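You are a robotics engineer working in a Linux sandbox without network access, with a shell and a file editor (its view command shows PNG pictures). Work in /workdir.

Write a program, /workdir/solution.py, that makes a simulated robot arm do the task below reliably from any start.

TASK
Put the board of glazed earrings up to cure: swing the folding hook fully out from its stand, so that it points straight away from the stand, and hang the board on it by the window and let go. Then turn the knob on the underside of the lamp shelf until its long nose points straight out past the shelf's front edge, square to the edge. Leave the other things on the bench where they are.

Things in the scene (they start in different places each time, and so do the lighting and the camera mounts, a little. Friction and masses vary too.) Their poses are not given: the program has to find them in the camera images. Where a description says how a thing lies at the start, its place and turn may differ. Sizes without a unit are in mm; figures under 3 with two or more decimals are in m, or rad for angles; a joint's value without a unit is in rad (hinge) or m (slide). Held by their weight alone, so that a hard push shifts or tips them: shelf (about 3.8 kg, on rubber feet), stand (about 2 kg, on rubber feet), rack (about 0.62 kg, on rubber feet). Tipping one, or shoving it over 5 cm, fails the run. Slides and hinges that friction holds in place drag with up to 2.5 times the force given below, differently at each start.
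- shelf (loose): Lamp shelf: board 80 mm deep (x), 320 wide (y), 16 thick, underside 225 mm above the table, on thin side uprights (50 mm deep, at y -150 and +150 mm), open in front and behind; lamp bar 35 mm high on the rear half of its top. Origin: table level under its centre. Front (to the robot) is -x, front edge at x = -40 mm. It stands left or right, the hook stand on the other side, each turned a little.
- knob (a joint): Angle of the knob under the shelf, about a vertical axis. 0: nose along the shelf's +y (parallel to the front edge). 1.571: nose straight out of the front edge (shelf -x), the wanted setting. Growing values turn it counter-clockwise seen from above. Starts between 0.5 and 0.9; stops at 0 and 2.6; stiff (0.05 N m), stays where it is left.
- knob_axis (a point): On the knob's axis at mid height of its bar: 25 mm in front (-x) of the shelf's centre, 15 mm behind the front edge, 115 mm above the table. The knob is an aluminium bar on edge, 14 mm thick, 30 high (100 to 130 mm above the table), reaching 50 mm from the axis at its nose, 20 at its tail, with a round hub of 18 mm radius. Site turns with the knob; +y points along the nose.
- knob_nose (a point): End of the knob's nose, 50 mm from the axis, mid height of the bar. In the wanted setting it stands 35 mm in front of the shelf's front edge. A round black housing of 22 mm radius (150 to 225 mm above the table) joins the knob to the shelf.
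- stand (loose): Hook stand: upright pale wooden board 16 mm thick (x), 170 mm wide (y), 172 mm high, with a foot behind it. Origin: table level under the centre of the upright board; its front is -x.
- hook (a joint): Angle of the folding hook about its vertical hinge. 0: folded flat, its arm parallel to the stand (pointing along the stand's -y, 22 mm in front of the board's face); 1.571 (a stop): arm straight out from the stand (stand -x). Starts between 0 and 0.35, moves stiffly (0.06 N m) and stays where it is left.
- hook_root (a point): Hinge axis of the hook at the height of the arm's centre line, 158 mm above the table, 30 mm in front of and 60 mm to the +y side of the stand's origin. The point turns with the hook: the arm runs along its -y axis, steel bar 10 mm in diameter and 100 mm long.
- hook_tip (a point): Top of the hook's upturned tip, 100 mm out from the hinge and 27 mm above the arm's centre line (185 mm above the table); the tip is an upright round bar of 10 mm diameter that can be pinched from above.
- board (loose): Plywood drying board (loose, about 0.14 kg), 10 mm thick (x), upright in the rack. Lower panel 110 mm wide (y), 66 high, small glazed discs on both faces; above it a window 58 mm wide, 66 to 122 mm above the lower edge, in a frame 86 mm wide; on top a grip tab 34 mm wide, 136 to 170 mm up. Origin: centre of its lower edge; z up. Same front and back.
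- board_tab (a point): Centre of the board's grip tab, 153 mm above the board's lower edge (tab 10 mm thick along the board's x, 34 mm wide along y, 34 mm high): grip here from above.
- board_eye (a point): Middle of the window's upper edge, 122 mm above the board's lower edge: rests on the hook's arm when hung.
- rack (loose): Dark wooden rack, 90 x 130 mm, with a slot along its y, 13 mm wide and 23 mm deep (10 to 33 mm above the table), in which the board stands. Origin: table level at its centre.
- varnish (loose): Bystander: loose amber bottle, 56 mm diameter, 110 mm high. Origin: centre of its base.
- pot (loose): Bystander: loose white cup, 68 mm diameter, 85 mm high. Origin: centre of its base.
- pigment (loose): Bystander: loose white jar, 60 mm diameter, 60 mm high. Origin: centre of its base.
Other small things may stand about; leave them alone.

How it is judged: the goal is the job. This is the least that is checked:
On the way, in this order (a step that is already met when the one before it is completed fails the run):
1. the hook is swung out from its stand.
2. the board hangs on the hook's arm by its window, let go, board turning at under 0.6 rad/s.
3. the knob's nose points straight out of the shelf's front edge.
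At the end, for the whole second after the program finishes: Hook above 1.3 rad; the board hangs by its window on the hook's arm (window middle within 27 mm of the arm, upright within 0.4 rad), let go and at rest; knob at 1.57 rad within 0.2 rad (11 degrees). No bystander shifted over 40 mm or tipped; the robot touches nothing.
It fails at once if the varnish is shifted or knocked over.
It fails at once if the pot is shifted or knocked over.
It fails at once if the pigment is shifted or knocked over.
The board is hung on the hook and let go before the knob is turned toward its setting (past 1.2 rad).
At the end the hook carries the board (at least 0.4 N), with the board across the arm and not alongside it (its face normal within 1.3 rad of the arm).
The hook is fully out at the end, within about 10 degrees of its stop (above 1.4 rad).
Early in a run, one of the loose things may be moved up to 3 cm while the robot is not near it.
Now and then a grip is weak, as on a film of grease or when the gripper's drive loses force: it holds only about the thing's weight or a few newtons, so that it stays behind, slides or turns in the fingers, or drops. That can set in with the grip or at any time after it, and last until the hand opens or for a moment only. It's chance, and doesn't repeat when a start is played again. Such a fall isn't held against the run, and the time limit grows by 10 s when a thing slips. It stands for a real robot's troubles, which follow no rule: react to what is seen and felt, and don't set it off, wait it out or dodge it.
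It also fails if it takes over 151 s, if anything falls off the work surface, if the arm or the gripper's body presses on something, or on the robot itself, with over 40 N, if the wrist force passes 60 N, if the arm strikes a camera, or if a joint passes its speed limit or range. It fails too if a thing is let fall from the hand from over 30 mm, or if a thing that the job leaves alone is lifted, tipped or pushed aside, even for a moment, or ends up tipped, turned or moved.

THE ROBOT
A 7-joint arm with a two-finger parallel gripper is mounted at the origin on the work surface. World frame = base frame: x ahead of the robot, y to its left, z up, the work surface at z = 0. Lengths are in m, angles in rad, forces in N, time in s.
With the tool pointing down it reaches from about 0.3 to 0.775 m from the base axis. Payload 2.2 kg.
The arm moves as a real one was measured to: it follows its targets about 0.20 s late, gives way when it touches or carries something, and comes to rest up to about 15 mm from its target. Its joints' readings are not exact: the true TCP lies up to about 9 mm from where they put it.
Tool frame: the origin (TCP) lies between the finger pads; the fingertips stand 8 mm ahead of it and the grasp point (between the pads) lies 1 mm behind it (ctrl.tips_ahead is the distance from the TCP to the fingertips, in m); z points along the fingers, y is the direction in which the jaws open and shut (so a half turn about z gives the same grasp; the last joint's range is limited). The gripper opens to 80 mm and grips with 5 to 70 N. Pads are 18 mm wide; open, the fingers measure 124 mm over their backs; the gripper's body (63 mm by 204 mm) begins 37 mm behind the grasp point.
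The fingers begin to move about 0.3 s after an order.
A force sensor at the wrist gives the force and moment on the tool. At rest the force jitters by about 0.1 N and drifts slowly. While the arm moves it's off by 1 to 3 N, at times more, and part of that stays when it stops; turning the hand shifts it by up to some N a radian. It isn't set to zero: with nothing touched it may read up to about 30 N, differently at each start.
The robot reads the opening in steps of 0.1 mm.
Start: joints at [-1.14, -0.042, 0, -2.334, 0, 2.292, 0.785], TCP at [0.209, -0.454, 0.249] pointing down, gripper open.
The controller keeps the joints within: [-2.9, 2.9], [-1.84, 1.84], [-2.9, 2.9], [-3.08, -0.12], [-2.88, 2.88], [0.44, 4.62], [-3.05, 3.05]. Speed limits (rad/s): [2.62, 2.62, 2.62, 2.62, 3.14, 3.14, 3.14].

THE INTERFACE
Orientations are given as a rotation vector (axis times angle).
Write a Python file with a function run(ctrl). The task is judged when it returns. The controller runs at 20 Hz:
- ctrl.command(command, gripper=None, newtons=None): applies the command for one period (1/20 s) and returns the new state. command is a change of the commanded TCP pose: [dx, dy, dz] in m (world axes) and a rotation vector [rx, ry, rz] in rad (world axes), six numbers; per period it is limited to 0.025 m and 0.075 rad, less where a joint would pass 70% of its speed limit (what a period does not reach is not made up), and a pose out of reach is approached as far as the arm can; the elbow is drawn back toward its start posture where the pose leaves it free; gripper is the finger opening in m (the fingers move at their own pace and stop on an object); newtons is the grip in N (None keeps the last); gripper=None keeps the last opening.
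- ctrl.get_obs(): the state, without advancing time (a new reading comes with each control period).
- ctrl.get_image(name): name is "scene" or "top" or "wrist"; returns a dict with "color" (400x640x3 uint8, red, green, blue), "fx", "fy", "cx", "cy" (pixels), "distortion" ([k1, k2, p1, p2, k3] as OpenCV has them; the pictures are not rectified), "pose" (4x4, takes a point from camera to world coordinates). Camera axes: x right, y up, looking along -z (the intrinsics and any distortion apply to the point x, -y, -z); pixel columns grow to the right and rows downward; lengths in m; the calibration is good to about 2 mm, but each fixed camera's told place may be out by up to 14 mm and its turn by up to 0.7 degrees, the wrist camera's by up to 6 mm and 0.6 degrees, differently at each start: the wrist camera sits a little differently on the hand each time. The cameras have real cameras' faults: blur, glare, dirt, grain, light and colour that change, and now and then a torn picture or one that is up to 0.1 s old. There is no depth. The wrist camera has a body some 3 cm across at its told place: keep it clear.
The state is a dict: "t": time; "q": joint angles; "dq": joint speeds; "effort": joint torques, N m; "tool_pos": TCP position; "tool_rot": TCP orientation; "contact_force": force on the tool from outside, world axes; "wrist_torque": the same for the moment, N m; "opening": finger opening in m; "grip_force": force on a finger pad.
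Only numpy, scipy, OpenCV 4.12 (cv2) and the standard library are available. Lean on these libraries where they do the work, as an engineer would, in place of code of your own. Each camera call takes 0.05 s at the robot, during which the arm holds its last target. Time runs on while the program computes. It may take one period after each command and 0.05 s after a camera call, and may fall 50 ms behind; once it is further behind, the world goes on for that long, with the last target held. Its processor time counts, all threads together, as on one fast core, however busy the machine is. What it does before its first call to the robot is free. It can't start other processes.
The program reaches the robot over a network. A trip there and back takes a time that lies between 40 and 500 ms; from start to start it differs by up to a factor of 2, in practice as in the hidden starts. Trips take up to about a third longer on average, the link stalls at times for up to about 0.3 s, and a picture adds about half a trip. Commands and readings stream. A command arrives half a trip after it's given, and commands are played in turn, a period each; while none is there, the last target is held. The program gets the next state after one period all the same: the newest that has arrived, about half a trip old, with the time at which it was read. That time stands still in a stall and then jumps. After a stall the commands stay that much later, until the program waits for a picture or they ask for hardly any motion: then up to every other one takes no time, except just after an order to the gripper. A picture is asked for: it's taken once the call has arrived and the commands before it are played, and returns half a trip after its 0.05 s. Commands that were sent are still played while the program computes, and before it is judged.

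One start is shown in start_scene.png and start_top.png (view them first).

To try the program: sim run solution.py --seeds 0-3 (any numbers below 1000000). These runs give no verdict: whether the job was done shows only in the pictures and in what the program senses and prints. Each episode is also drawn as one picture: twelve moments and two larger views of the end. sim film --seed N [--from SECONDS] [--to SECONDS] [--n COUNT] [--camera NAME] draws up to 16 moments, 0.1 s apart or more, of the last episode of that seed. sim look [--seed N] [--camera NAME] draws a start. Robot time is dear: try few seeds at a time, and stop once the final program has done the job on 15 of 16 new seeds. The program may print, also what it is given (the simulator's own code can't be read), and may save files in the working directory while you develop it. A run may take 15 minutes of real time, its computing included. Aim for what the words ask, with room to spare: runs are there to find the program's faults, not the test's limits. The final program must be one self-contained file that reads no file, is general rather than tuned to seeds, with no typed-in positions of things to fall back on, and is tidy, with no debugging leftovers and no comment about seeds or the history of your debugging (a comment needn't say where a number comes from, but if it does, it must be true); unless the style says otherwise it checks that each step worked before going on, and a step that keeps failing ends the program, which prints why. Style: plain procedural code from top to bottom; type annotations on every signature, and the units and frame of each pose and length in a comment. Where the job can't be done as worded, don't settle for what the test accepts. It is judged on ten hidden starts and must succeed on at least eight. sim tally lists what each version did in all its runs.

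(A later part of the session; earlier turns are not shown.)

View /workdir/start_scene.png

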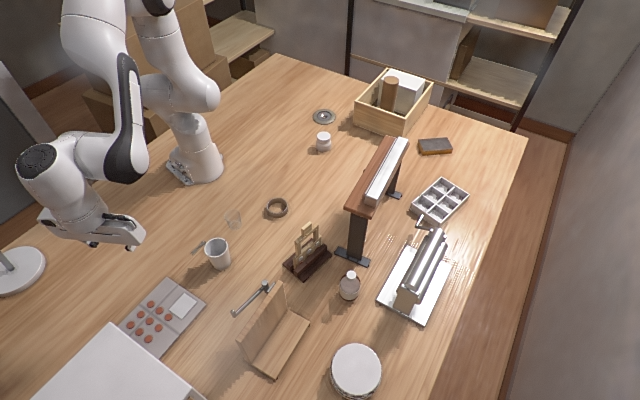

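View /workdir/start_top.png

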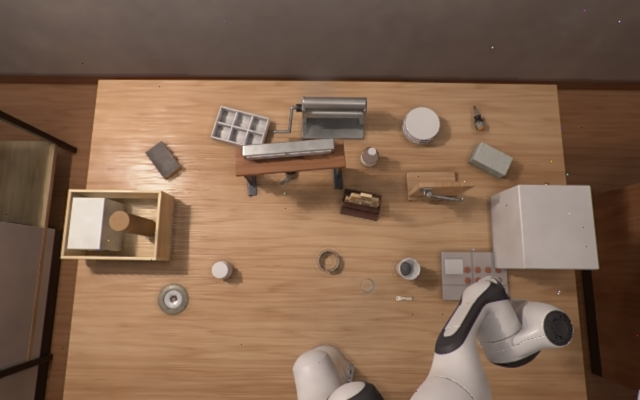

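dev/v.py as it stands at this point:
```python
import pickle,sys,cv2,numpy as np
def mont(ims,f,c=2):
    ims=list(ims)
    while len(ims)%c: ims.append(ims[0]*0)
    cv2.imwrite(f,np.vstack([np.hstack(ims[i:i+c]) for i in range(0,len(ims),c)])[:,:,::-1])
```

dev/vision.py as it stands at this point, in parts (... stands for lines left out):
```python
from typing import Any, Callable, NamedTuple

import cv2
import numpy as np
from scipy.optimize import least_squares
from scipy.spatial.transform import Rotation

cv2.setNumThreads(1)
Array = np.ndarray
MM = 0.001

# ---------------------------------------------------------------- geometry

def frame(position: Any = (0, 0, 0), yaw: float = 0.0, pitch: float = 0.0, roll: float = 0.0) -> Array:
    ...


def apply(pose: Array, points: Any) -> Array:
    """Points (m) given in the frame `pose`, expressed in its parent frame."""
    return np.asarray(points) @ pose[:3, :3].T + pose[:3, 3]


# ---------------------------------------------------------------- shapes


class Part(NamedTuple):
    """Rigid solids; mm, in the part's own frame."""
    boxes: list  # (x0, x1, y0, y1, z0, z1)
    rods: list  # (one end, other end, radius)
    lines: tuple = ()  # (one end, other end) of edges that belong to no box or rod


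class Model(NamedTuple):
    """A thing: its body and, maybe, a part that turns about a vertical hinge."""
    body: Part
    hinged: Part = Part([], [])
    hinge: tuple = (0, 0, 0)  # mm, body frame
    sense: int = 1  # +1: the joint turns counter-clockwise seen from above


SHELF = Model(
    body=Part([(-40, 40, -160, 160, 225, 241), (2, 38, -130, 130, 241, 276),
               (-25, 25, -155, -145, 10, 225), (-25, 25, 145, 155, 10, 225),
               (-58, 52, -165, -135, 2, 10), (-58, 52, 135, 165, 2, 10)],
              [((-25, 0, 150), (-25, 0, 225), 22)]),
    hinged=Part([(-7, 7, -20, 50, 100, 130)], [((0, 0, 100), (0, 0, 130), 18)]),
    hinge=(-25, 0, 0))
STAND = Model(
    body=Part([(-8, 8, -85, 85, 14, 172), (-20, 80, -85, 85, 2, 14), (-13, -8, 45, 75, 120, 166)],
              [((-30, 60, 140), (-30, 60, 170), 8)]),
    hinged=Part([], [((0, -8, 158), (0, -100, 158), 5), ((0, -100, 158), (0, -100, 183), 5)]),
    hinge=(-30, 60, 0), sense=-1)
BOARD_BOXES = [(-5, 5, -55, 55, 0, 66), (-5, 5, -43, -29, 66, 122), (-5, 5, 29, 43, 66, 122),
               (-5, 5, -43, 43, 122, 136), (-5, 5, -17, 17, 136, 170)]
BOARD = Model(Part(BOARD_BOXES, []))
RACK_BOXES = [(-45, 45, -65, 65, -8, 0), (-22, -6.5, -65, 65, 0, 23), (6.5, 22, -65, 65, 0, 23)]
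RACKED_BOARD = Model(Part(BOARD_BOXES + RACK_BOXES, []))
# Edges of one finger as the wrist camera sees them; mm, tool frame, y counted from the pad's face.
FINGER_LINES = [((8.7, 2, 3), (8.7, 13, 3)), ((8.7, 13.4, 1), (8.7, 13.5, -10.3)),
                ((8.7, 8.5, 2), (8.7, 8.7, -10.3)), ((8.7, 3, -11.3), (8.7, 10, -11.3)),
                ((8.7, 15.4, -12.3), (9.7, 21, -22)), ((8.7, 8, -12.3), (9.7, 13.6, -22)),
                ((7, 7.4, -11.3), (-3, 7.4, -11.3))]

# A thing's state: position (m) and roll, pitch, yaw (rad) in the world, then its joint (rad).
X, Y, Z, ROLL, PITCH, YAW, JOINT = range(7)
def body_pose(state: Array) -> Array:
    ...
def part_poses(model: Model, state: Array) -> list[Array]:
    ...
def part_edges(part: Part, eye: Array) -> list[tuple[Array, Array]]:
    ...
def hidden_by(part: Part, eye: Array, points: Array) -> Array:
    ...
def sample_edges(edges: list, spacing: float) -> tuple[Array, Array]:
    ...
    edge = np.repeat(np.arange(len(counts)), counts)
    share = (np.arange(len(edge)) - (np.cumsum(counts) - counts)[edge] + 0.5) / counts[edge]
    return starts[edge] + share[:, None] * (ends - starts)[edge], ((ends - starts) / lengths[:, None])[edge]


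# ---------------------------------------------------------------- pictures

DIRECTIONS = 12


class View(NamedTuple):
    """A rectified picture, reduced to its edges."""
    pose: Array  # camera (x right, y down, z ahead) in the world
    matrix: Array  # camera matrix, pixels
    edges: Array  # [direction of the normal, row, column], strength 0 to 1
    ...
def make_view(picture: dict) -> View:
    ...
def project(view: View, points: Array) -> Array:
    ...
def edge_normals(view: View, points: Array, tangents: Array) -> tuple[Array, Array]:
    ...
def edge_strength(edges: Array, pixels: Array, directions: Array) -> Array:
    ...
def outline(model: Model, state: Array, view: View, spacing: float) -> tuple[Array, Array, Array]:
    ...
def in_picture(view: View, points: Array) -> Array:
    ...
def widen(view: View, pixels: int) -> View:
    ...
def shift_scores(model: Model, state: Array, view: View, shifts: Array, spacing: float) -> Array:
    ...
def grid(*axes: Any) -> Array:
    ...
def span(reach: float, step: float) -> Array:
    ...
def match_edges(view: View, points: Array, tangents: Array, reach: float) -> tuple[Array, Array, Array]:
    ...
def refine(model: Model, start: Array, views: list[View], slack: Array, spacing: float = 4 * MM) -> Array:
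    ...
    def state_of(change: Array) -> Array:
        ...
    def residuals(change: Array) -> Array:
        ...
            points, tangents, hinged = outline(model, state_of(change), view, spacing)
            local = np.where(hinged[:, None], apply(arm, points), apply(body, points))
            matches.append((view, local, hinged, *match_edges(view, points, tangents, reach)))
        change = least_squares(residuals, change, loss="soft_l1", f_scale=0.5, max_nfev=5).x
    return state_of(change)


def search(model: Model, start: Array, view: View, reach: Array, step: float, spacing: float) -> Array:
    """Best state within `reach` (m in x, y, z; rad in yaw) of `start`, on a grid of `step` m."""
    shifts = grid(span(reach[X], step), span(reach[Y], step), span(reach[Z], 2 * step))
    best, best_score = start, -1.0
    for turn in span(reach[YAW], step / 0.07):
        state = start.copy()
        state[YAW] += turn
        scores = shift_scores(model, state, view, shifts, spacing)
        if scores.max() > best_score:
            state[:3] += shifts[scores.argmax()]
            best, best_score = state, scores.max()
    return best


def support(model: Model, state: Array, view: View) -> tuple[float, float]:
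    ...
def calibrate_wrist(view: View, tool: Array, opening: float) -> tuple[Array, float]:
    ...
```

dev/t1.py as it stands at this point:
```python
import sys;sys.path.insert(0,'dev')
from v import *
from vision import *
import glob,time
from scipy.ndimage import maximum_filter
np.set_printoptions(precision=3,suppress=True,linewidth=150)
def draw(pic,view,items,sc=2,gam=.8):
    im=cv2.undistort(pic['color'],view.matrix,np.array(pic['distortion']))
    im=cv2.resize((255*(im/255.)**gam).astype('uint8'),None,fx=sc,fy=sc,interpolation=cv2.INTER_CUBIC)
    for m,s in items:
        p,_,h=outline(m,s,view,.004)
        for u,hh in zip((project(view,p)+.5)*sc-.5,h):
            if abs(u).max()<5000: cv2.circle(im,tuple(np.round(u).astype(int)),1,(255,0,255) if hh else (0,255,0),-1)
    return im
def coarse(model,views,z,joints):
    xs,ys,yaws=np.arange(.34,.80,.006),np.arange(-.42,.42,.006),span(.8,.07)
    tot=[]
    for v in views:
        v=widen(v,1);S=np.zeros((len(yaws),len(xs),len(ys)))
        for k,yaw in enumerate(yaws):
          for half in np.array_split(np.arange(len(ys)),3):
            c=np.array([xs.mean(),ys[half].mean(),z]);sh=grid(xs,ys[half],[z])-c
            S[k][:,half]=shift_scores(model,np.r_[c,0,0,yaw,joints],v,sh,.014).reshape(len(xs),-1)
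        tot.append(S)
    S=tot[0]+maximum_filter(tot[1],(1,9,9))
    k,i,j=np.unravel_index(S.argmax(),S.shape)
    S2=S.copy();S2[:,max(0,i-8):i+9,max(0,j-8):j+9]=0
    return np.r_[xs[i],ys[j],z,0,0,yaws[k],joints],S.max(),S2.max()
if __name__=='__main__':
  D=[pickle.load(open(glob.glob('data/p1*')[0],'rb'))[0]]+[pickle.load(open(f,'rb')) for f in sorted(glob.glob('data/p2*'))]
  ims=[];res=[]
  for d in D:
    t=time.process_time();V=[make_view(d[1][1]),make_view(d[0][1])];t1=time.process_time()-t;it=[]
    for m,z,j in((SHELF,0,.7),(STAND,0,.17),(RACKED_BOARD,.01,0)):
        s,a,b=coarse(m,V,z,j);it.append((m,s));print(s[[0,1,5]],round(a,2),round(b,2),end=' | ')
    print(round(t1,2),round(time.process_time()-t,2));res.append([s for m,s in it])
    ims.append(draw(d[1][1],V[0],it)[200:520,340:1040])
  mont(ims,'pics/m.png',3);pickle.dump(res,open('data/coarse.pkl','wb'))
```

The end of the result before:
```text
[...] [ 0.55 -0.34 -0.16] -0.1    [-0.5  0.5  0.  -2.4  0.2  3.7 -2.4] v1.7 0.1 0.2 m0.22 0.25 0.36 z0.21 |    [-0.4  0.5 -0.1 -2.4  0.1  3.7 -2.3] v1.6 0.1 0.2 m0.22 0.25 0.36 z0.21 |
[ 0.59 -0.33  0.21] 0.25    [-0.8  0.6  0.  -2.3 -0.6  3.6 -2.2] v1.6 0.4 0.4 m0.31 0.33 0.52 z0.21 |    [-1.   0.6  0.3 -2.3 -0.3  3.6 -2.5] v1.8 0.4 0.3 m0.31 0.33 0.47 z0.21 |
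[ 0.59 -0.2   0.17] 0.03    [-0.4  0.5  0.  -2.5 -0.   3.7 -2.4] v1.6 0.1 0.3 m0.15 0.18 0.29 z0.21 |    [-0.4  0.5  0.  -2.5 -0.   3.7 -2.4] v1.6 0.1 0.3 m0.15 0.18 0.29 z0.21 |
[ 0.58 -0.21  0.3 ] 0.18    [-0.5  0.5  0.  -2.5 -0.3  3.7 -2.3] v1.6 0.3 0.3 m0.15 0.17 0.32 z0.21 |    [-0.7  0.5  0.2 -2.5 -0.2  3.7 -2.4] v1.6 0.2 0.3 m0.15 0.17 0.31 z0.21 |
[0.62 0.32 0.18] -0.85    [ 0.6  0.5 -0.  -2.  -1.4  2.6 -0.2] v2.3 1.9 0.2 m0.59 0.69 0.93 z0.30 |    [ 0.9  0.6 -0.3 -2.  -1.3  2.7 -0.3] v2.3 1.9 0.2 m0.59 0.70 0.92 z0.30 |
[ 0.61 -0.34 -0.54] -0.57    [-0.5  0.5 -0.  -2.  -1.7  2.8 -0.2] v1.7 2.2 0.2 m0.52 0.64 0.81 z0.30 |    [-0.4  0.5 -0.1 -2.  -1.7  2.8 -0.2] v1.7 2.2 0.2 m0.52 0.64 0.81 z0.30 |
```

```bash
cd /workdir; python3 - <<'E'
s=open('dev/vision.py').read()
s=s[:s.index('def search(')]
s=s.replace("from typing import Any, Callable, NamedTuple\n",'''"""Swing the hook out, hang the earring board on it, and turn the lamp's knob.

Things are found by fitting their edges to the pictures: roughly in the fixed cameras, then closely in the
wrist camera just before they are touched. A pose is a 4x4 matrix, in m and in the world frame unless a
comment says otherwise; angles are in rad, forces in N.
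"""
from types import SimpleNamespace
from typing import Any, Callable, NamedTuple
''').replace("import Rotation\n","import Rotation, Slerp\n")
s=s.replace('''

# ---------------------------------------------------------------- shapes''','''

def hand(position: Any, yaw: float = 0.0, tilt: float = 0.0) -> Array:
    """Tool pose at a position (m, parent frame): fingers down, camera toward `yaw`, tips tilted toward it."""
    return frame(position, yaw, -tilt, np.pi)


def shifted(pose: Array, offset: Any) -> Array:
    """A pose moved by an offset (m) along its parent's axes."""
    return frame(offset) @ pose


def twist(start: Array, end: Array) -> Array:
    """Shift (m) and rotation vector (rad) from one pose to another, world axes."""
    return np.r_[end[:3, 3] - start[:3, 3], Rotation.from_matrix(end[:3, :3] @ start[:3, :3].T).as_rotvec()]


# ---------------------------------------------------------------- shapes''')
s=s.replace("# Edges of one finger","POT = Model(Part([], [((0, 0, 0), (0, 0, 85), 34)]))\n# Edges of one finger")
open('dev/part1.py','w').write(s)
E
cat > dev/part2.py <<'E'
def support(model: Model, state: Array, view: View) -> tuple[float, float]:
    """Mean edge strength along the outline within the picture: of the body, and of the hinged part."""
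    points, tangents, hinged = outline(model, state, view, 4 * MM)
    weight, inside = match_edges(view, points, tangents, 1.5)[2], in_picture(view, points)
    body, arm = (weight[inside & part].sum() / max(30, (inside & part).sum()) for part in (~hinged, hinged))
    return float(body), float(arm)


def variants(states: list[Array], entry: int, changes: Any) -> list[Array]:
    """Each state with each of the changes added to one entry."""
    return [state + change * np.eye(7)[entry] for state in states for change in changes]


def search(model: Model, states: list[Array], view: View, shifts: Array, spacing: float) -> Array:
    """The state and shift (m, world), out of all pairs, that best matches the picture."""
    scores = np.array([shift_scores(model, state, view, shifts, spacing) for state in states])
    state, shift = np.unravel_index(scores.argmax(), scores.shape)
    return states[state] + np.r_[shifts[shift], 0, 0, 0, 0]


def locate(model: Model, guess: Array, view: View, reach: float) -> Array:
    """State of a thing that stands on the table within `reach` (m) of a guess, from a wrist picture."""
    shifts = grid(span(reach, 5 * MM), span(reach, 5 * MM), span(7 * MM, 7 * MM))
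    state = search(model, variants([guess], YAW, span(0.16, 0.04)), widen(view, 3), shifts, 10 * MM)
    shifts = grid(span(6 * MM, 1.5 * MM), span(6 * MM, 1.5 * MM), span(9 * MM, 3 * MM))
    state = search(model, variants([state], YAW, span(0.04, 0.02)), widen(view, 1), shifts, 6 * MM)
    slack = np.array([0.005, 0.005, 0.005, 0.008, 0.008, 0.03, 0])
    state = refine(model, state, [view], slack)
    if model.joint_range:
        wide = widen(view, 2)
        trials = variants([state], JOINT, np.arange(*model.joint_range, 0.03) - state[JOINT])
        state = max(trials, key=lambda trial: support(model, trial, wide)[1])
        state = refine(model, state, [view], slack + 0.05 * np.eye(7)[JOINT])
    return state


def survey(model: Model, base: Array, turn: float, top: View, scene: View) -> list[Array]:
    """Likeliest states of a thing anywhere in the work area, from the two fixed cameras; best first."""
    states, scores = [], []
    for strip in np.array_split(span(0.46, 6 * MM), 3):  # m, world y
        centre = base + np.r_[0.56, strip.mean(), 0, 0, 0, 0, 0]
        shifts = grid(span(0.21, 6 * MM), strip - strip.mean(), [0])
        for state in variants([centre], YAW, span(turn, 0.07)):
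            score = shift_scores(model, state, top, shifts, 14 * MM)
            best = np.argpartition(score, -60)[-60:]
            states.append(state + np.pad(shifts[best], ((0, 0), (0, 4))))
            scores.append(score[best])
    states, scores = np.vstack(states), np.hstack(scores)
    between_cameras = grid(span(30 * MM, 5 * MM), span(30 * MM, 5 * MM), [0])
    peaks = []
    for _ in range(20):
        state = states[scores.argmax()]
        peaks.append((scores.max() + shift_scores(model, state, scene, between_cameras, 10 * MM).max(), state))
        scores[(np.abs(states - state) < [0.025, 0.025, 1, 1, 1, 0.25, 1]).all(1)] = 0
    return [state for _, state in sorted(peaks, key=lambda peak: -peak[0])]


def calibrate_wrist(view: View, tool: Array, opening: float) -> tuple[Array, float]:
    """Correction (tool frame) of the wrist camera's told pose, from the open fingers; and its support."""
    lines = tuple([(x, side * (y + opening / 2 / MM), z) for x, y, z in line]
                  for line in FINGER_LINES for side in (-1, 1))
    fingers = Model(Part([], [], lines))
    view = view._replace(pose=np.linalg.inv(tool) @ view.pose, screens=[])
    state = search(fingers, [np.zeros(7)], widen(view, 1), grid(*[span(7.5 * MM, 0.6 * MM)] * 3), MM)
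    state = refine(fingers, state, [view], np.array([4 * MM] * 3 + [0.004] * 3 + [0]), MM)
    return np.linalg.inv(body_pose(state)), support(fingers, state, view)[0]


# ---------------------------------------------------------------- the arm

RATE = 20  # control periods per second
LAG = slice(-19, -7)  # the recent targets among which the arm's reading is expected
TRAVEL_HEIGHT = 0.33  # m, world z of the TCP: above everything in the work area
OPEN = 0.08  # m between the pads
Robot = SimpleNamespace  # see `connect`


class Setback(Exception):
    """A step didn't work; it may be tried again."""


def tool_pose(reading: dict) -> Array:
    """World pose of the tool in a reading."""
    pose = frame(reading["tool_pos"])
    pose[:3, :3] = Rotation.from_rotvec(reading["tool_rot"]).as_matrix()
    return pose


def connect(ctrl: Any) -> Robot:
    """The controller, its recent readings, the poses asked of it, and the wrist camera's correction."""
    reading = ctrl.get_obs()
    return Robot(ctrl=ctrl, readings=[reading] * 5, targets=[tool_pose(reading)] * 20, camera_fix=np.eye(4))


def step(robot: Robot, target: Array, trim: Any = 0.0, **grip: float) -> None:
    """Spend one period heading for a pose; `trim` (a twist) makes up for the arm's friction and sag."""
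    robot.readings.append(robot.ctrl.command(twist(robot.targets[-1], target) + trim, **grip))
    robot.targets.append(target)


def force(robot: Robot) -> Array:
    """Recent force on the tool, world axes, with the sensor's offset."""
    return np.median([reading["contact_force"] for reading in robot.readings[-3:]], axis=0)


def rest(robot: Robot) -> None:
    """Hold the target until the arm has come to rest."""
    since = robot.readings[-1]["t"]
    for period in range(50):
        step(robot, robot.targets[-1])
        old, new = robot.readings[-4], robot.readings[-1]
        drift = np.abs(twist(tool_pose(old), tool_pose(new)))
        if period >= 11 and new["t"] > max(since + 0.55, old["t"] + 0.1) and (drift < [0.0006] * 3 + [0.003] * 3).all():
            return


def move(robot: Robot, waypoints: list[Array], speed: float = 0.3, turn_rate: float = 1.1,
         limit: float = 20.0, steer: bool = False) -> None:
    """Go through poses at `speed` (m/s); back off and give up if the force changes by over `limit`.

    With `steer`, the arm's drift off the path is corrected on the way.
    """
    poses = [robot.targets[-1]] + waypoints
    legs = np.array([twist(a, b) for a, b in zip(poses, poses[1:])])
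    seconds = np.maximum(np.linalg.norm(legs[:, :3], axis=1) / speed, np.linalg.norm(legs[:, 3:], axis=1) / turn_rate)
    knots = np.r_[0, np.cumsum(seconds + 1e-4)]
    ramp = np.hanning(8 if speed < 0.1 else 13)[1:-1]
    progress = np.cumsum(np.convolve(np.ones(int(knots[-1] * RATE) + 1), ramp))
    times = np.minimum(progress / progress[-1] * knots[-1], knots[-1])
    turns = Slerp(knots, Rotation.from_matrix([pose[:3, :3] for pose in poses]))(times).as_matrix()
    positions = np.transpose([np.interp(times, knots, [pose[k, 3] for pose in poses]) for k in range(3)])
    free = force(robot)
    for position, turn in zip(positions, turns):
        target, trim = frame(position), np.zeros(6)
        target[:3, :3] = turn
        if steer:
            here = tool_pose(robot.readings[-1])
            offsets = np.array([past[:3, 3] for past in robot.targets[LAG]]) - here[:3, 3]
            trim[:3] = 0.05 * offsets[np.linalg.norm(offsets, axis=1).argmin()]
        step(robot, target, trim)
        if np.linalg.norm(force(robot) - free) > limit:
            for past in robot.targets[-2:-26:-2]:
                step(robot, past)
            rest(robot)
            raise Setback("the hand met something on its way")


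def settle(robot: Robot, tolerance: float = 1.5 * MM, rounds: int = 4) -> None:
    """Come to rest, and trim until the reading is within `tolerance` (m) of the target."""
    rest(robot)
    for _ in range(rounds):
        error = twist(tool_pose(robot.readings[-1]), robot.targets[-1])
        distance, angle = np.linalg.norm(error[:3]), np.linalg.norm(error[3:])
        if distance < tolerance and angle < 12 * tolerance:
            return
        periods = 1 + int(max(distance / 0.006, angle / 0.03))
        for _ in range(periods):
            step(robot, robot.targets[-1], error / periods)
        rest(robot)


def order_jaws(robot: Robot, opening: float, newtons: float = 20.0) -> None:
    """Start the jaws toward an opening (m)."""
    step(robot, robot.targets[-1], gripper=opening, newtons=newtons)


def set_jaws(robot: Robot, opening: float, newtons: float = 20.0) -> float:
    """Move the jaws toward an opening (m), wait until they stop, and return where they stopped."""
    before = robot.readings[-1]["opening"]
    order_jaws(robot, opening, newtons)
    for _ in range(60):
        step(robot, robot.targets[-1])
        old, new = robot.readings[-4], robot.readings[-1]
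        stopped = new["t"] > old["t"] + 0.1 and abs(new["opening"] - old["opening"]) < 0.25 * MM
        if abs(new["opening"] - opening) < MM or (stopped and abs(new["opening"] - before) > MM):
            break
    return robot.readings[-1]["opening"]


def wrist_view(robot: Robot) -> View:
    """A wrist picture with the camera's pose corrected and the fingers marked as being in the way."""
    view = make_view(robot.ctrl.get_image("wrist"))
    robot.readings.append(robot.ctrl.get_obs())
    tool, half = tool_pose(robot.readings[-1]), robot.readings[-1]["opening"] / 2 / MM
    boxes = [(-10, 10, *sorted((side * (half + inner), side * (half + outer))), *along)  # mm, tool frame
             for side in (-1, 1) for inner, outer, along in ((-1, 15, (-12, 5)), (8, 26, (-40, -12)))]
    return view._replace(pose=tool @ robot.camera_fix @ np.linalg.inv(tool) @ view.pose,
                         screens=[(Part(boxes, []), tool)])


def look(robot: Robot, model: Model, guess: Array, reach: float, name: str) -> tuple[Array, View]:
    """Locate a thing within `reach` (m) of a guess from where the hand is; a bad picture is taken again."""
    for _ in range(2):
        view = wrist_view(robot)
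        state = locate(model, guess, view, reach)
        body, hinged = support(model, state, view)
        if body > SEEN and (hinged > SEEN or not model.joint_range):
            return state, view
    raise Setback(f"the {name} isn't seen where it was expected")


def level(state: Array) -> Array:
    """World pose on the table under a thing's origin, turned as the thing is."""
    return frame((state[X], state[Y], 0), state[YAW])


def go_look(robot: Robot, pose: Array, via: tuple = ()) -> None:
    """Travel to a pose to take a picture from."""
    move(robot, [*via, pose])
    settle(robot, 15 * MM)


def find(robot: Robot, model: Model, guesses: list[Array], viewpoint: Array, name: str) -> Array:
    """Visit the best guesses, with the tool at `viewpoint` (thing's frame), until the thing is seen."""
    for guess in guesses[:3]:
        here = robot.targets[-1]
        go_look(robot, level(guess) @ viewpoint, (shifted(here, (0, 0, max(0, TRAVEL_HEIGHT - here[2, 3]))),))
        try:
            return look(robot, model, guess, 0.07, name)[0]
        except Setback as setback:
            print(setback)
    raise Setback(f"the {name} wasn't found")


def persist(action: Callable, robot: Robot, bench: SimpleNamespace, tries: int) -> None:
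    """Do a step, trying it again after a setback."""
    for attempt in range(tries):
        try:
            return action(robot, bench)
        except Setback as setback:
            print(f"{action.__name__}: {setback}")
    raise Setback(f"{action.__name__} failed {tries} times")


# ---------------------------------------------------------------- the job

# Where the tool stands to look at each thing; m, that thing's frame.
STAND_VIEWPOINT = hand((-0.17, 0.03, 0.30), tilt=0.52)
RACK_VIEWPOINT = hand((-0.11, 0, 0.30), tilt=0.3)
SHELF_VIEWPOINT = hand((-0.21, 0, 0.31), tilt=0.6)
STRAIGHT_OUT = np.pi / 2  # the hook's stop, and the knob's wanted setting


def find_things(robot: Robot, bench: SimpleNamespace) -> None:
    """Calibrate the wrist camera, list likely places of the things, and find the stand."""
    picture = robot.ctrl.get_image("wrist")
    reading = robot.ctrl.get_obs()
    robot.camera_fix, seen = calibrate_wrist(make_view(picture), tool_pose(reading), reading["opening"])
    if seen < 0.5:
        raise Setback("the fingers aren't seen clearly")
    top, scene = (widen(make_view(robot.ctrl.get_image(name)), 1) for name in ("top", "scene"))
    bench.shelves = survey(SHELF, 0.7 * np.eye(7)[JOINT], 0.85, top, scene)
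    bench.racks = survey(RACKED_BOARD, 0.01 * np.eye(7)[Z], 1.0, top, scene)
    stands = survey(STAND, 0.17 * np.eye(7)[JOINT], 0.5, top, scene)
    bench.stand = find(robot, STAND, stands, STAND_VIEWPOINT, "stand")


def over_hook(stand: Array, angle: float, radius: float, height: float, yaw: float) -> Array:
    """Tool pose over the hook at `angle`: TCP `radius` from the hinge and at `height` (m), `yaw` in the stand's frame."""
    point = np.array(STAND.hinge) * MM + (-radius * np.sin(angle), -radius * np.cos(angle), height)
    return hand(apply(body_pose(stand), point), stand[YAW] + yaw)


def pull_hook(robot: Robot, stand: Array, goal: float) -> None:
    """Pinch the tip along the arm, where no finger fits behind it, and draw it out to the angle `goal`."""
    start = stand[JOINT]
    yaw = -start / 2
    order_jaws(robot, 0.034)
    move(robot, [over_hook(stand, start, 0.1, 0.215, yaw)])
    settle(robot, 4 * MM)
    move(robot, [over_hook(stand, start, 0.1, 0.1765, yaw)], 0.05, limit=7, steer=True)
    settle(robot)
    if not 7 * MM < set_jaws(robot, 0.0, 12) < 13 * MM:
        raise Setback("the hook's tip isn't between the fingers")
    arc = [over_hook(stand, angle, 0.1, 0.1765, yaw) for angle in np.linspace(start, goal, 8)[1:]]
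    move(robot, arc, 0.04, limit=10, steer=True)
    rest(robot)
    if robot.readings[-1]["opening"] < 7 * MM:
        raise Setback("the hook's tip slid out of the fingers")


def sweep_hook(robot: Robot, stand: Array, start: float) -> None:
    """Straddle the arm loosely, so that the stand isn't pulled, and sweep it from `start` to its stop."""
    gap, radius = 0.034, 0.085  # m

    def straddle(angle: float, height: float = 0.163) -> Array:
        return over_hook(stand, angle, radius, height, max(0.0, 1.3 - angle))

    set_jaws(robot, gap)
    move(robot, [straddle(start, 0.2)], 0.15, 1.3)
    rest(robot)
    move(robot, [straddle(start)], 0.06, limit=7, steer=True)
    end = STRAIGHT_OUT + np.arcsin((gap / 2 - 5 * MM + 2 * MM) / radius)
    move(robot, [straddle(angle) for angle in np.linspace(start, end, 10)[1:]], 0.045, limit=9, steer=True)
    settle(robot, 3 * MM, 2)
    move(robot, [straddle(STRAIGHT_OUT)], 0.06)


def look_at_stand(robot: Robot, bench: SimpleNamespace) -> View:
    """Rise from the hook with the jaws apart, and locate the stand and hook again."""
    here = robot.targets[-1]
    move(robot, [shifted(here, (0, 0, max(0, 0.235 - here[2, 3])))], 0.12)
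    order_jaws(robot, OPEN)
    go_look(robot, level(bench.stand) @ STAND_VIEWPOINT)
    bench.stand, view = look(robot, STAND, bench.stand, 0.035, "stand")
    return view


def swing_hook_out(robot: Robot, bench: SimpleNamespace) -> None:
    """Bring the hook to its stop, see that it is there, and note whether the pot is near its tip."""
    try:
        angle = bench.stand[JOINT]
        if angle < 0.65:
            angle = max(0.75, angle + 0.3)
            pull_hook(robot, bench.stand, angle)
        sweep_hook(robot, bench.stand, angle)
    except Setback as setback:
        print(setback)
        set_jaws(robot, 0.034)
    view = look_at_stand(robot, bench)
    if bench.stand[JOINT] < STRAIGHT_OUT - 0.07:
        raise Setback(f"the hook stands at {bench.stand[JOINT]:.2f} rad")
    stand = body_pose(bench.stand)
    places = grid(np.arange(-0.205, -0.09, 0.003), 0.06 + span(0.11, 0.003), [0])  # m, stand's frame
    pot = search(POT, [np.zeros(7)], widen(view, 1), apply(stand, places), 4 * MM)
    pot = refine(POT, pot, [view], np.array([0.005, 0.005, 0.005, 0, 0, 0, 0]))
    bench.pot_near = support(POT, pot, view)[0] > SEEN


def shelf_clearance(shelf: Array, tool: Array) -> float:
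    """Least distance (m) from the gripper's body and the camera to the shelf."""
    body = grid(span(31.5, 31.5), span(102, 12), [-104, -80, -60, -38])  # mm, tool frame
    camera = grid(80 + span(18, 18), -12 + span(18, 18), -84 + span(18, 18))
    points = apply(np.linalg.inv(body_pose(shelf)) @ tool, np.vstack([body, camera]) * MM)
    bounds = np.reshape(SHELF.body.boxes, (-1, 1, 3, 2)) * MM
    return np.linalg.norm(points - np.clip(points, bounds[..., 0], bounds[..., 1]), axis=2).min()


def choose_grip(board: Array, shelf: Array) -> Array:
    """Tool pose on the tab in the board's frame (m): across its faces, or its edges if the shelf is in the way."""
    grips = [hand((0, 0, 0.148), yaw) for yaw in (np.pi / 2, -np.pi / 2, 0.0, np.pi)]
    room = [min(shelf_clearance(shelf, shifted(body_pose(board) @ grip, (0, 0, rise))) for rise in (0, 0.03, 0.06))
            for grip in grips]
    return grips[int(np.argmax(np.minimum(room, 0.025) - [0, 0.002, 0.012, 0.013]))]


def holding(robot: Robot) -> bool:
    """Whether something as thick as the board keeps the jaws apart."""
    return robot.readings[-1]["opening"] > 7 * MM


def pick_board(robot: Robot, bench: SimpleNamespace) -> Array:
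    """Take the board from the rack by its tab; returns the tool's pose in the board's frame (m)."""
    order_jaws(robot, OPEN)
    bench.racks = [find(robot, RACKED_BOARD, bench.racks, RACK_VIEWPOINT, "rack")]
    view = wrist_view(robot)
    view.screens.append((Part(RACK_BOXES, []), body_pose(bench.racks[0])))
    along_slot = np.outer(span(0.024, 2 * MM), body_pose(bench.racks[0])[:3, 1])
    board = search(BOARD, variants(bench.racks, PITCH, span(0.16, 0.01)), widen(view, 1), along_slot, 4 * MM)
    board = refine(BOARD, board, [view], np.array([0.002, 0.002, 0.002, 0.01, 0.03, 0.02, 0]))
    if support(BOARD, board, view)[0] < SEEN:
        raise Setback("the board isn't seen in the rack")
    grip = choose_grip(board, bench.shelf)
    tab = body_pose(board) @ grip
    order_jaws(robot, 0.06 if abs(grip[0, 0]) > 0.5 else 0.04)
    move(robot, [shifted(tab, (0, 0, 0.15))], turn_rate=1.4)
    move(robot, [shifted(tab, (0, 0, 0.045))], 0.2, limit=12)
    settle(robot, 5 * MM)
    move(robot, [tab], 0.06, limit=8, steer=True)
    settle(robot, 2 * MM)
    set_jaws(robot, 0.0, 50)
    grip = np.linalg.inv(body_pose(board)) @ tool_pose(robot.readings[-1])
    if holding(robot):
        move(robot, [shifted(tab, (0, 0, 0.035))], 0.06, limit=12, steer=True)
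        rest(robot)
    if not holding(robot):
        raise Setback("the board stayed in the rack")
    return grip


# Poses of the board on its way onto the hook: the window's centre along the arm from the tip's axis, and its
# height (mm, stand's frame), and the lean of the board's top away from the stand (rad).
UPRIGHT_PATH = [(-28, 169, 0), (30, 169, 0), (58, 160, 0)]
SCOOP_PATH = [(-75, 205, 0.75), (-24, 160, 0.75), (-10, 165, 0.6), (11, 168.5, 0.38), (62, 169, 0), (62, 160, 0)]


def on_hook(stand: Array, along: float, height: float, lean: float) -> Array:
    """World pose of the board for one entry of a path onto the hook."""
    arm = part_poses(STAND, stand)[1]
    window = apply(arm, np.array([0, along - 100, height]) * MM)
    return frame(window, stand[YAW] + STRAIGHT_OUT - stand[JOINT], -lean) @ frame((0, 0, -0.094))


def check_grip(robot: Robot, view: View, grip: Array) -> Array:
    """The tool's pose in the board's frame (m) as the wrist camera sees it now."""
    tool = tool_pose(robot.readings[-1])
    held = tool @ np.linalg.inv(grip)
    local = view._replace(pose=np.linalg.inv(held) @ view.pose,
                          screens=[(part, np.linalg.inv(held) @ pose) for part, pose in view.screens])
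    state = refine(BOARD, np.zeros(7), [local], np.array([0.003, 0.003, 0.003, 0.02, 0.02, 0.02, 0]), 2 * MM)
    print("in hand", state, support(BOARD, state, local))
    return np.linalg.inv(body_pose(state)) @ grip


def hang_board(robot: Robot, bench: SimpleNamespace) -> None:
    """Carry the board to the hook, thread it on, let go, and see that it hangs."""
    grip = pick_board(robot, bench)
    path = SCOOP_PATH if bench.pot_near else UPRIGHT_PATH
    above = on_hook(bench.stand, path[0][0], 295, 0) @ grip
    here = robot.targets[-1]
    move(robot, [shifted(here, (0, 0, above[2, 3] - here[2, 3])), above], 0.25)
    settle(robot, 10 * MM)
    if not holding(robot):
        raise Setback("the board was dropped")
    bench.stand, view = look(robot, STAND, bench.stand, 0.015, "stand")
    grip = check_grip(robot, view, grip)
    poses = [on_hook(bench.stand, *entry) @ grip for entry in path]
    move(robot, poses[:1], 0.12, 0.7, limit=8, steer=True)
    settle(robot, 2.5 * MM)
    move(robot, poses[1:], 0.04, 0.3, limit=8, steer=True)
    move(robot, [on_hook(bench.stand, path[-1][0], 135, 0) @ grip], 0.04, limit=10, steer=True)
    settle(robot, 2 * MM, 1)
    set_jaws(robot, robot.readings[-1]["opening"] + 0.026)
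    move(robot, [shifted(robot.targets[-1], (0, 0, 0.05))], 0.1, limit=8)
    view = look_at_stand(robot, bench)
    hung = on_hook(bench.stand, path[-1][0], 135, 0)
    guess = np.r_[hung[:3, 3], 0, 0, bench.stand[YAW], 0]
    board = search(BOARD, variants(variants([guess], YAW, span(0.3, 0.05)), ROLL, span(0.1, 0.05)), widen(view, 1),
                   grid(span(0.02, 2 * MM), span(0.02, 2 * MM), [0]), 6 * MM)
    board = refine(BOARD, board, [view], np.array([0.005, 0.005, 0.003, 0.05, 0.05, 0.05, 0]))
    print("hung", board - guess, support(BOARD, board, view))
    if support(BOARD, board, view)[0] < SEEN:
        raise Setback("the board isn't seen on the hook")


KNOB_SLANT = 0.5  # the hand comes at the knob this far from square, from the side the nose starts on
KNOB_TILT = 0.76  # from the vertical; the camera hangs below the hand, clear of the shelf


def at_knob(shelf: Array, ahead: float, left: float, height: float, tilt: float = KNOB_TILT) -> Array:
    """Tool pose with the TCP `ahead` and `left` of the knob's axis, as the hand faces, and at `height` (m)."""
    facing = body_pose(shelf) @ frame(np.array(SHELF.hinge) * MM, -KNOB_SLANT)
    return facing @ hand((ahead, left, height), np.pi, -tilt)


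def finger_on_nose(shelf: Array, angle: float, side: int, gap: float = 0.0, back: float = 0.0) -> Array:
    """Tool pose with the left (`side` 1) or right (-1) pad `gap` (m) beside the nose at `angle`, `back` (m) short of it."""
    seen_at = np.pi / 2 + side * (angle + KNOB_SLANT - np.pi / 2)
    nose = np.array([-np.sin(seen_at), np.cos(seen_at)])
    corner = 50 * nose + 7 * np.array([nose[1], -nose[0]])  # mm, as the hand faces
    tip = (corner + 11 * (np.array([1, 0]) if seen_at < np.pi / 2 else -nose)) * MM
    return at_knob(shelf, tip[0] - robot_tip - back, side * (tip[1] + gap - OPEN / 2), 0.118)


robot_tip = 0.008


def reach_under_shelf(robot: Robot, bench: SimpleNamespace) -> None:
    """Turn the hand round and tilt it, to face the knob from a little way off."""
    viewpoint = at_knob(bench.shelf, -0.11, 0, 0.165, KNOB_TILT + 0.05)
    knob = at_knob(bench.shelf, -0.035, 0, 0)[:3, 3]
    bearing, distance = np.arctan2(knob[1], knob[0]), np.hypot(knob[0], knob[1])
    plane = frame(yaw=bearing)  # the arm's plane when it reaches for the knob
    order_jaws(robot, OPEN)
    move(robot, [plane @ hand((distance - 0.13, 0, TRAVEL_HEIGHT), np.pi / 2),
                 plane @ hand((distance - 0.13, 0, 0.31), np.pi, -0.1)], turn_rate=1.4)
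    if bench.shelf[YAW] - KNOB_SLANT - bearing > -0.47:
        # The wrist has to pass through straight; it does so without flipping only within the arm's plane.
        move(robot, [plane @ hand((distance - 0.1, 0, 0.2), np.pi, -0.95)], 0.15, 0.6)
    move(robot, [viewpoint], 0.1, 0.4)
    settle(robot, 10 * MM)


def turn_knob(robot: Robot, bench: SimpleNamespace) -> None:
    """Push the nose round with one finger until it is seen to point straight out."""
    viewpoint = robot.targets[-1]
    for pushes in range(5):
        bench.shelf = shelf = look(robot, SHELF, bench.shelf, 0.02, "shelf")[0]
        error = STRAIGHT_OUT - shelf[JOINT]
        if abs(error) < 0.07 or pushes == 4:
            break
        side = 1 if error > 0 else -1
        try:
            move(robot, [finger_on_nose(shelf, shelf[JOINT], side, 0.01, 0.035)], 0.12, limit=10)
            settle(robot, 3 * MM)
            move(robot, [finger_on_nose(shelf, shelf[JOINT], side, 0.01)], 0.05, limit=8, steer=True)
            settle(robot, 2.5 * MM, 2)
            arc = [finger_on_nose(shelf, angle, side) for angle in np.linspace(shelf[JOINT], STRAIGHT_OUT, 9)]
            move(robot, arc, 0.025, limit=14, steer=True)
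            settle(robot, 1.5 * MM, 3)
            move(robot, [finger_on_nose(shelf, STRAIGHT_OUT, side, 0.018),
                         finger_on_nose(shelf, STRAIGHT_OUT, side, 0.018, 0.03)], 0.08)
        except Setback as setback:
            print(setback)
        move(robot, [viewpoint], 0.12)
        rest(robot)
    if abs(error) > 0.07:
        raise Setback(f"the knob stands at {shelf[JOINT]:.2f} rad")


def find_shelf(robot: Robot, bench: SimpleNamespace) -> None:
    """Locate the shelf, which the hand has to keep clear of from here on."""
    bench.shelf = find(robot, SHELF, bench.shelves, SHELF_VIEWPOINT, "shelf")


def run(ctrl: Any) -> None:
    """Do the job; stop, and say why, if a step keeps failing."""
    robot, bench = connect(ctrl), SimpleNamespace()
    try:
        for action, tries in ((find_things, 3), (swing_hook_out, 4), (find_shelf, 1), (hang_board, 3),
                              (reach_under_shelf, 1), (turn_knob, 2)):
            persist(action, robot, bench, tries)
    except Setback as setback:
        print(f"Stopped: {setback}.")
    else:
        print(f"Done: hook at {bench.stand[JOINT]:.2f} rad, board hung, knob at {bench.shelf[JOINT]:.2f} rad.")
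E
python3 - <<'E'
s=open('/workdir/dev/part1.py').read()
s=s.replace("""seen from above

""","""seen from above
    joint_range: tuple = ()  # rad

""",1)
s=s.replace("hinge=(-25, 0, 0))","hinge=(-25, 0, 0), joint_range=(0.0, 2.6))").replace("sense=-1)","sense=-1, joint_range=(-0.03, 1.63))")
s=s.replace("DIRECTIONS = 12\n","DIRECTIONS = 12  # of edges, over a half turn\nSEEN = 0.36  # mean edge strength along an outline that is really there\n")
open('/workdir/solution.py','w').write(s+open('/workdir/dev/part2.py').read())
E
cat > dev/tail.py <<'E'

# ---- development wrapper
import pickle as _pk, time as _tm
np.set_printoptions(precision=3,suppress=True,linewidth=160)
_run=run;_L=dict(pics=[],fits=[],log=[],ev=[]);_C=[None]
class _W:
    def __init__(s,c): s.c=c;s.tips_ahead=c.tips_ahead;s.t=0
    def get_obs(s): o=s.c.get_obs();s.t=o['t'];return o
    def command(s,d,**k):
        o=s.c.command(d,**k);s.t=o['t'];_L['log'].append((np.array(d),k,o));return o
    def get_image(s,n):
        p=s.c.get_image(n);_L['pics'].append((n,p,s.get_obs()));return p
_names={id(v):k for k,v in list(globals().items()) if isinstance(v,Model)}
_refine=refine
def refine(m,s,views,*a,**k):
    r=_refine(m,s,views,*a,**k);v=views[0]
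    _L['fits'].append((len(_L['pics'])-1,_names.get(id(m),'F'),r,v.pose,[(tuple(p),T) for p,T in v.screens],_C[0].t));return r
_step=step
def step(robot,target,*a,**k):
    _step(robot,target,*a,**k);_L['log'][-1]+=(target,)
def _trace(name):
    f=globals()[name]
    def g(*a,**k):
        _L['ev'].append((name,len(_L['log']),_C[0].t))
        if name not in('move','settle','set_jaws'): print(f'[{_C[0].t:.1f}] {name}')
        return f(*a,**k)
    g.__name__=name;globals()[name]=g
for _n in 'move settle set_jaws pull_hook sweep_hook pick_board pick_up_fallen_board hang_board reach_under_shelf turn_knob'.split():
    if _n in globals(): _trace(_n)
_look=look
def look(robot,m,*a,**k):
    s,v=_look(robot,m,*a,**k);print(f'  [{_C[0].t:.1f}] {_names[id(m)]}',s,np.array(support(m,s,v)));return s,v
def run(ctrl):
    _C[0]=_W(ctrl)
    try: _run(_C[0])
    finally:
        f='/workdir/data/r_%d.pkl'%(_tm.time_ns()//1000%10**11);_pk.dump(_L,open(f,'wb'));print('LOG',f)
E
cat > dev/go.sh <<'E'
#!/bin/bash
cd /workdir; cat solution.py dev/tail.py > dev/run.py
sim run dev/run.py --seeds $1 | tee data/last.txt
python3 - <<'P'
import re,os
seed=None
for l in open('/workdir/data/last.txt'):
    m=re.match(r'seed (\d+): ',l)
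    if m: seed=m[1]
    m=re.search(r'LOG (\S+)',l)
    if m: os.replace(m[1],f'/workdir/data/s{seed}.pkl')
P
E
chmod +x dev/go.sh
cat > dev/show.py <<'E'
import sys;sys.path[:0]=['/workdir','/workdir/dev']
from v import *
import solution as S
from solution import *
np.set_printoptions(precision=3,suppress=True,linewidth=170)
def load(seed): return pickle.load(open(f'/workdir/data/s{seed}.pkl','rb'))
def getview(L,i,pose,scr): return make_view(L['pics'][i][1])._replace(pose=pose,screens=[(Part(*p),T) for p,T in scr])
def draw(pic,items,sc=1.5,gam=.75,txt=''):
    K=np.array([[pic["fx"], 0, pic["cx"]], [0, pic["fy"], pic["cy"]], [0, 0, 1]])
    im=cv2.undistort(pic['color'],K,np.array(pic['distortion']))
    im=cv2.resize((255*(im/255.)**gam).astype('uint8'),None,fx=sc,fy=sc,interpolation=cv2.INTER_CUBIC)
    for m,s,view in items:
        p,_,h=outline(m,s,view,.004)
        for u,hh in zip((project(view,p)+.5)*sc-.5,h):
            if abs(u).max()<5000: cv2.circle(im,tuple(np.round(u).astype(int)),1,(255,0,255) if hh else (0,255,0),-1)
    cv2.putText(im,txt,(5,20),0,.6,(255,255,0),2);return im
if __name__=='__main__':
    L=load(sys.argv[1]);ims=[];sel=[int(a) for a in sys.argv[2:]]
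    for i,(n,p,o) in enumerate(L['pics']):
        F={f[1]:f for f in L['fits'] if f[0]==i and f[1]!='F'}
        if (i not in sel) if sel else (i<3): continue
        it=[(getattr(S,k),f[2],getview(L,i,f[3],f[4])) for k,f in F.items()]
        ims.append(draw(p,it,1.5 if sel else 1.05,txt=f"{i} t={o['t']:.0f} "+' '.join(f'{k}:{support(*a)[0]:.2f}' for k,a in zip(F,it))))
    mont(ims,'/workdir/pics/m.png',2 if sel else 3)
E
cat > dev/t5.py <<'E'
import sys;sys.path.insert(0,'dev')
from show import *;import glob,time
D=[pickle.load(open(glob.glob('data/p1*')[0],'rb'))[0]]+[pickle.load(open(f,'rb')) for f in sorted(glob.glob('data/p2*'))]
for d,ref in zip(D,pickle.load(open('data/coarse.pkl','rb'))):
    t=time.process_time();top,scene=(widen(make_view(d[i][1]),1) for i in(1,0))
    r=[survey(SHELF,.7*np.eye(7)[6],.85,top,scene),survey(STAND,.17*np.eye(7)[6],.5,top,scene),survey(RACKED_BOARD,.01*np.eye(7)[2],1.,top,scene)]
    print([round(float(np.abs(a[0]-b)[:2].max()),3) for a,b in zip(r,ref)],[round(float(a[0][5]-b[5]),2) for a,b in zip(r,ref)],round(time.process_time()-t,1),round(calibrate_wrist(make_view(d[2][1]),tool_pose(d[2][2]),.08046)[1],2))
E
python3 dev/t5.py; dev/go.sh 2
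```

```text
[0.002, 0.001, 0.004] [-0.02, 0.02, 0.1] 2.5 0.68
[0.003, 0.029, 0.001] [0.04, 0.12, -0.03] 2.6 0.69
[0.001, 0.001, 0.001] [0.03, -0.0, 0.0] 2.4 0.67
[0.001, 0.001, 0.006] [0.01, 0.01, -0.01] 2.5 0.68
[0.004, 0.004, 0.005] [-0.0, -0.04, -0.02] 2.5 0.67
[0.002, 0.002, 0.003] [0.03, -0.01, -0.01] 2.6 0.62
[0.002, 0.002, 0.004] [0.01, 0.01, -0.01] 2.5 0.66
[0.003, 0.001, 0.003] [0.02, -0.01, -0.04] 2.4 0.63
[0.003, 0.002, 0.002] [-0.03, 0.03, 0.05] 2.5 0.69
[0.002, 0.004, 0.001] [0.0, 0.01, 0.01] 2.5 0.68
[0.001, 0.003, 0.004] [-0.02, 0.02, 0.03] 2.5 0.67
[0.004, 0.002, 0.004] [-0.03, 0.0, 0.08] 2.7 0.67
[0.002, 0.001, 0.004] [0.02, -0.01, 0.03] 2.7 0.69
[0.002, 0.002, 0.002] [-0.01, -0.03, 0.03] 2.6 0.68
[0.001, 0.002, 0.009] [0.01, -0.01, 0.12] 2.6 0.66
[0.003, 0.001, 0.003] [0.02, 0.04, 0.06] 2.5 0.66
[0.004, 0.005, 0.0] [0.02, -0.0, -0.02] 2.5 0.68
[0.003, 0.002, 0.003] [0.03, -0.03, 0.02] 2.6 0.68
[0.002, 0.002, 0.002] [0.01, -0.04, -0.06] 2.5 0.66
[0.003, 0.001, 0.005] [0.0, 0.01, -0.11] 2.5 0.68
[0.002, 0.002, 0.003] [-0.01, 0.02, 0.01] 2.7 0.66
[0.003, 0.003, 0.001] [0.02, 0.02, 0.05] 2.7 0.67
[0.002, 0.002, 0.001] [0.03, 0.0, 0.02] 2.5 0.66
[0.003, 0.002, 0.004] [0.02, 0.01, 0.01] 2.5 0.66
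[0.004, 0.004, 0.0] [0.0, -0.06, 0.01] 2.7 0.7
[0.002, 0.001, 0.004] [-0.03, 0.02, -0.06] 2.6 0.61
[0.003, 0.01, 0.001] [-0.01, -0.03, 0.01] 2.6 0.66
[0.002, 0.001, 0.004] [0.03, -0.01, -0.01] 2.6 0.64
[0.003, 0.001, 0.005] [-0.02, -0.04, -0.06] 2.6 0.62
seed 2: ran (98.11 s, 8.36 s of it while the program computed)
  peaks (forces smoothed over 0.04 s; joint_speed as a share of its limit): {'wrist_N': 24.15, 'joint_speed': 0.71}
  printed:
      [8.9] STAND [ 0.579  0.196 -0.004 -0.003 -0.003 -0.193  0.146] [0.534 0.563]
    [8.9] pull_hook
    [21.2] sweep_hook
      [35.5] STAND [ 0.578  0.2   -0.01  -0.001  0.007 -0.213  1.545] [0.533 0.546]
      [39.4] SHELF [ 0.535 -0.287  0.004 -0.    -0.009 -0.263  0.786] [0.507 0.472]
    [39.4] hang_board
    [39.4] pick_board
      [43.5] RACKED_BOARD [ 0.459  0.009  0.014  0.006 -0.019 -0.265  0.   ] [0.538 0.   ]
      [57.1] STAND [ 0.583  0.189 -0.002  0.015 -0.005 -0.214  1.586] [0.532 0.509]
    in hand [ 0.    -0.004  0.001 -0.011 -0.003 -0.004  0.   ] (0.5466929203321954, 0.0)
      [70.8] STAND [ 0.576  0.201 -0.004  0.007 -0.007 -0.21   1.547] [0.515 0.415]
    hung [ 0.007  0.002  0.007  0.047 -0.012 -0.017  0.   ] (0.4677102372453019, 0.0)
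    [70.8] reach_under_shelf
    [80.3] turn_knob
      [81.0] SHELF [ 0.534 -0.282  0.01   0.001  0.    -0.241  0.759] [0.459 0.386]
      [95.4] SHELF [ 0.534 -0.281  0.01   0.005  0.001 -0.239  1.615] [0.443 0.425]
    Done: hook at 1.55 rad, board hung, knob at 1.62 rad.
    LOG /workdir/data/r_23799825107.pkl
seed 2 drawn, picture: /workdir/pics/film_30_2.png
1 run
```

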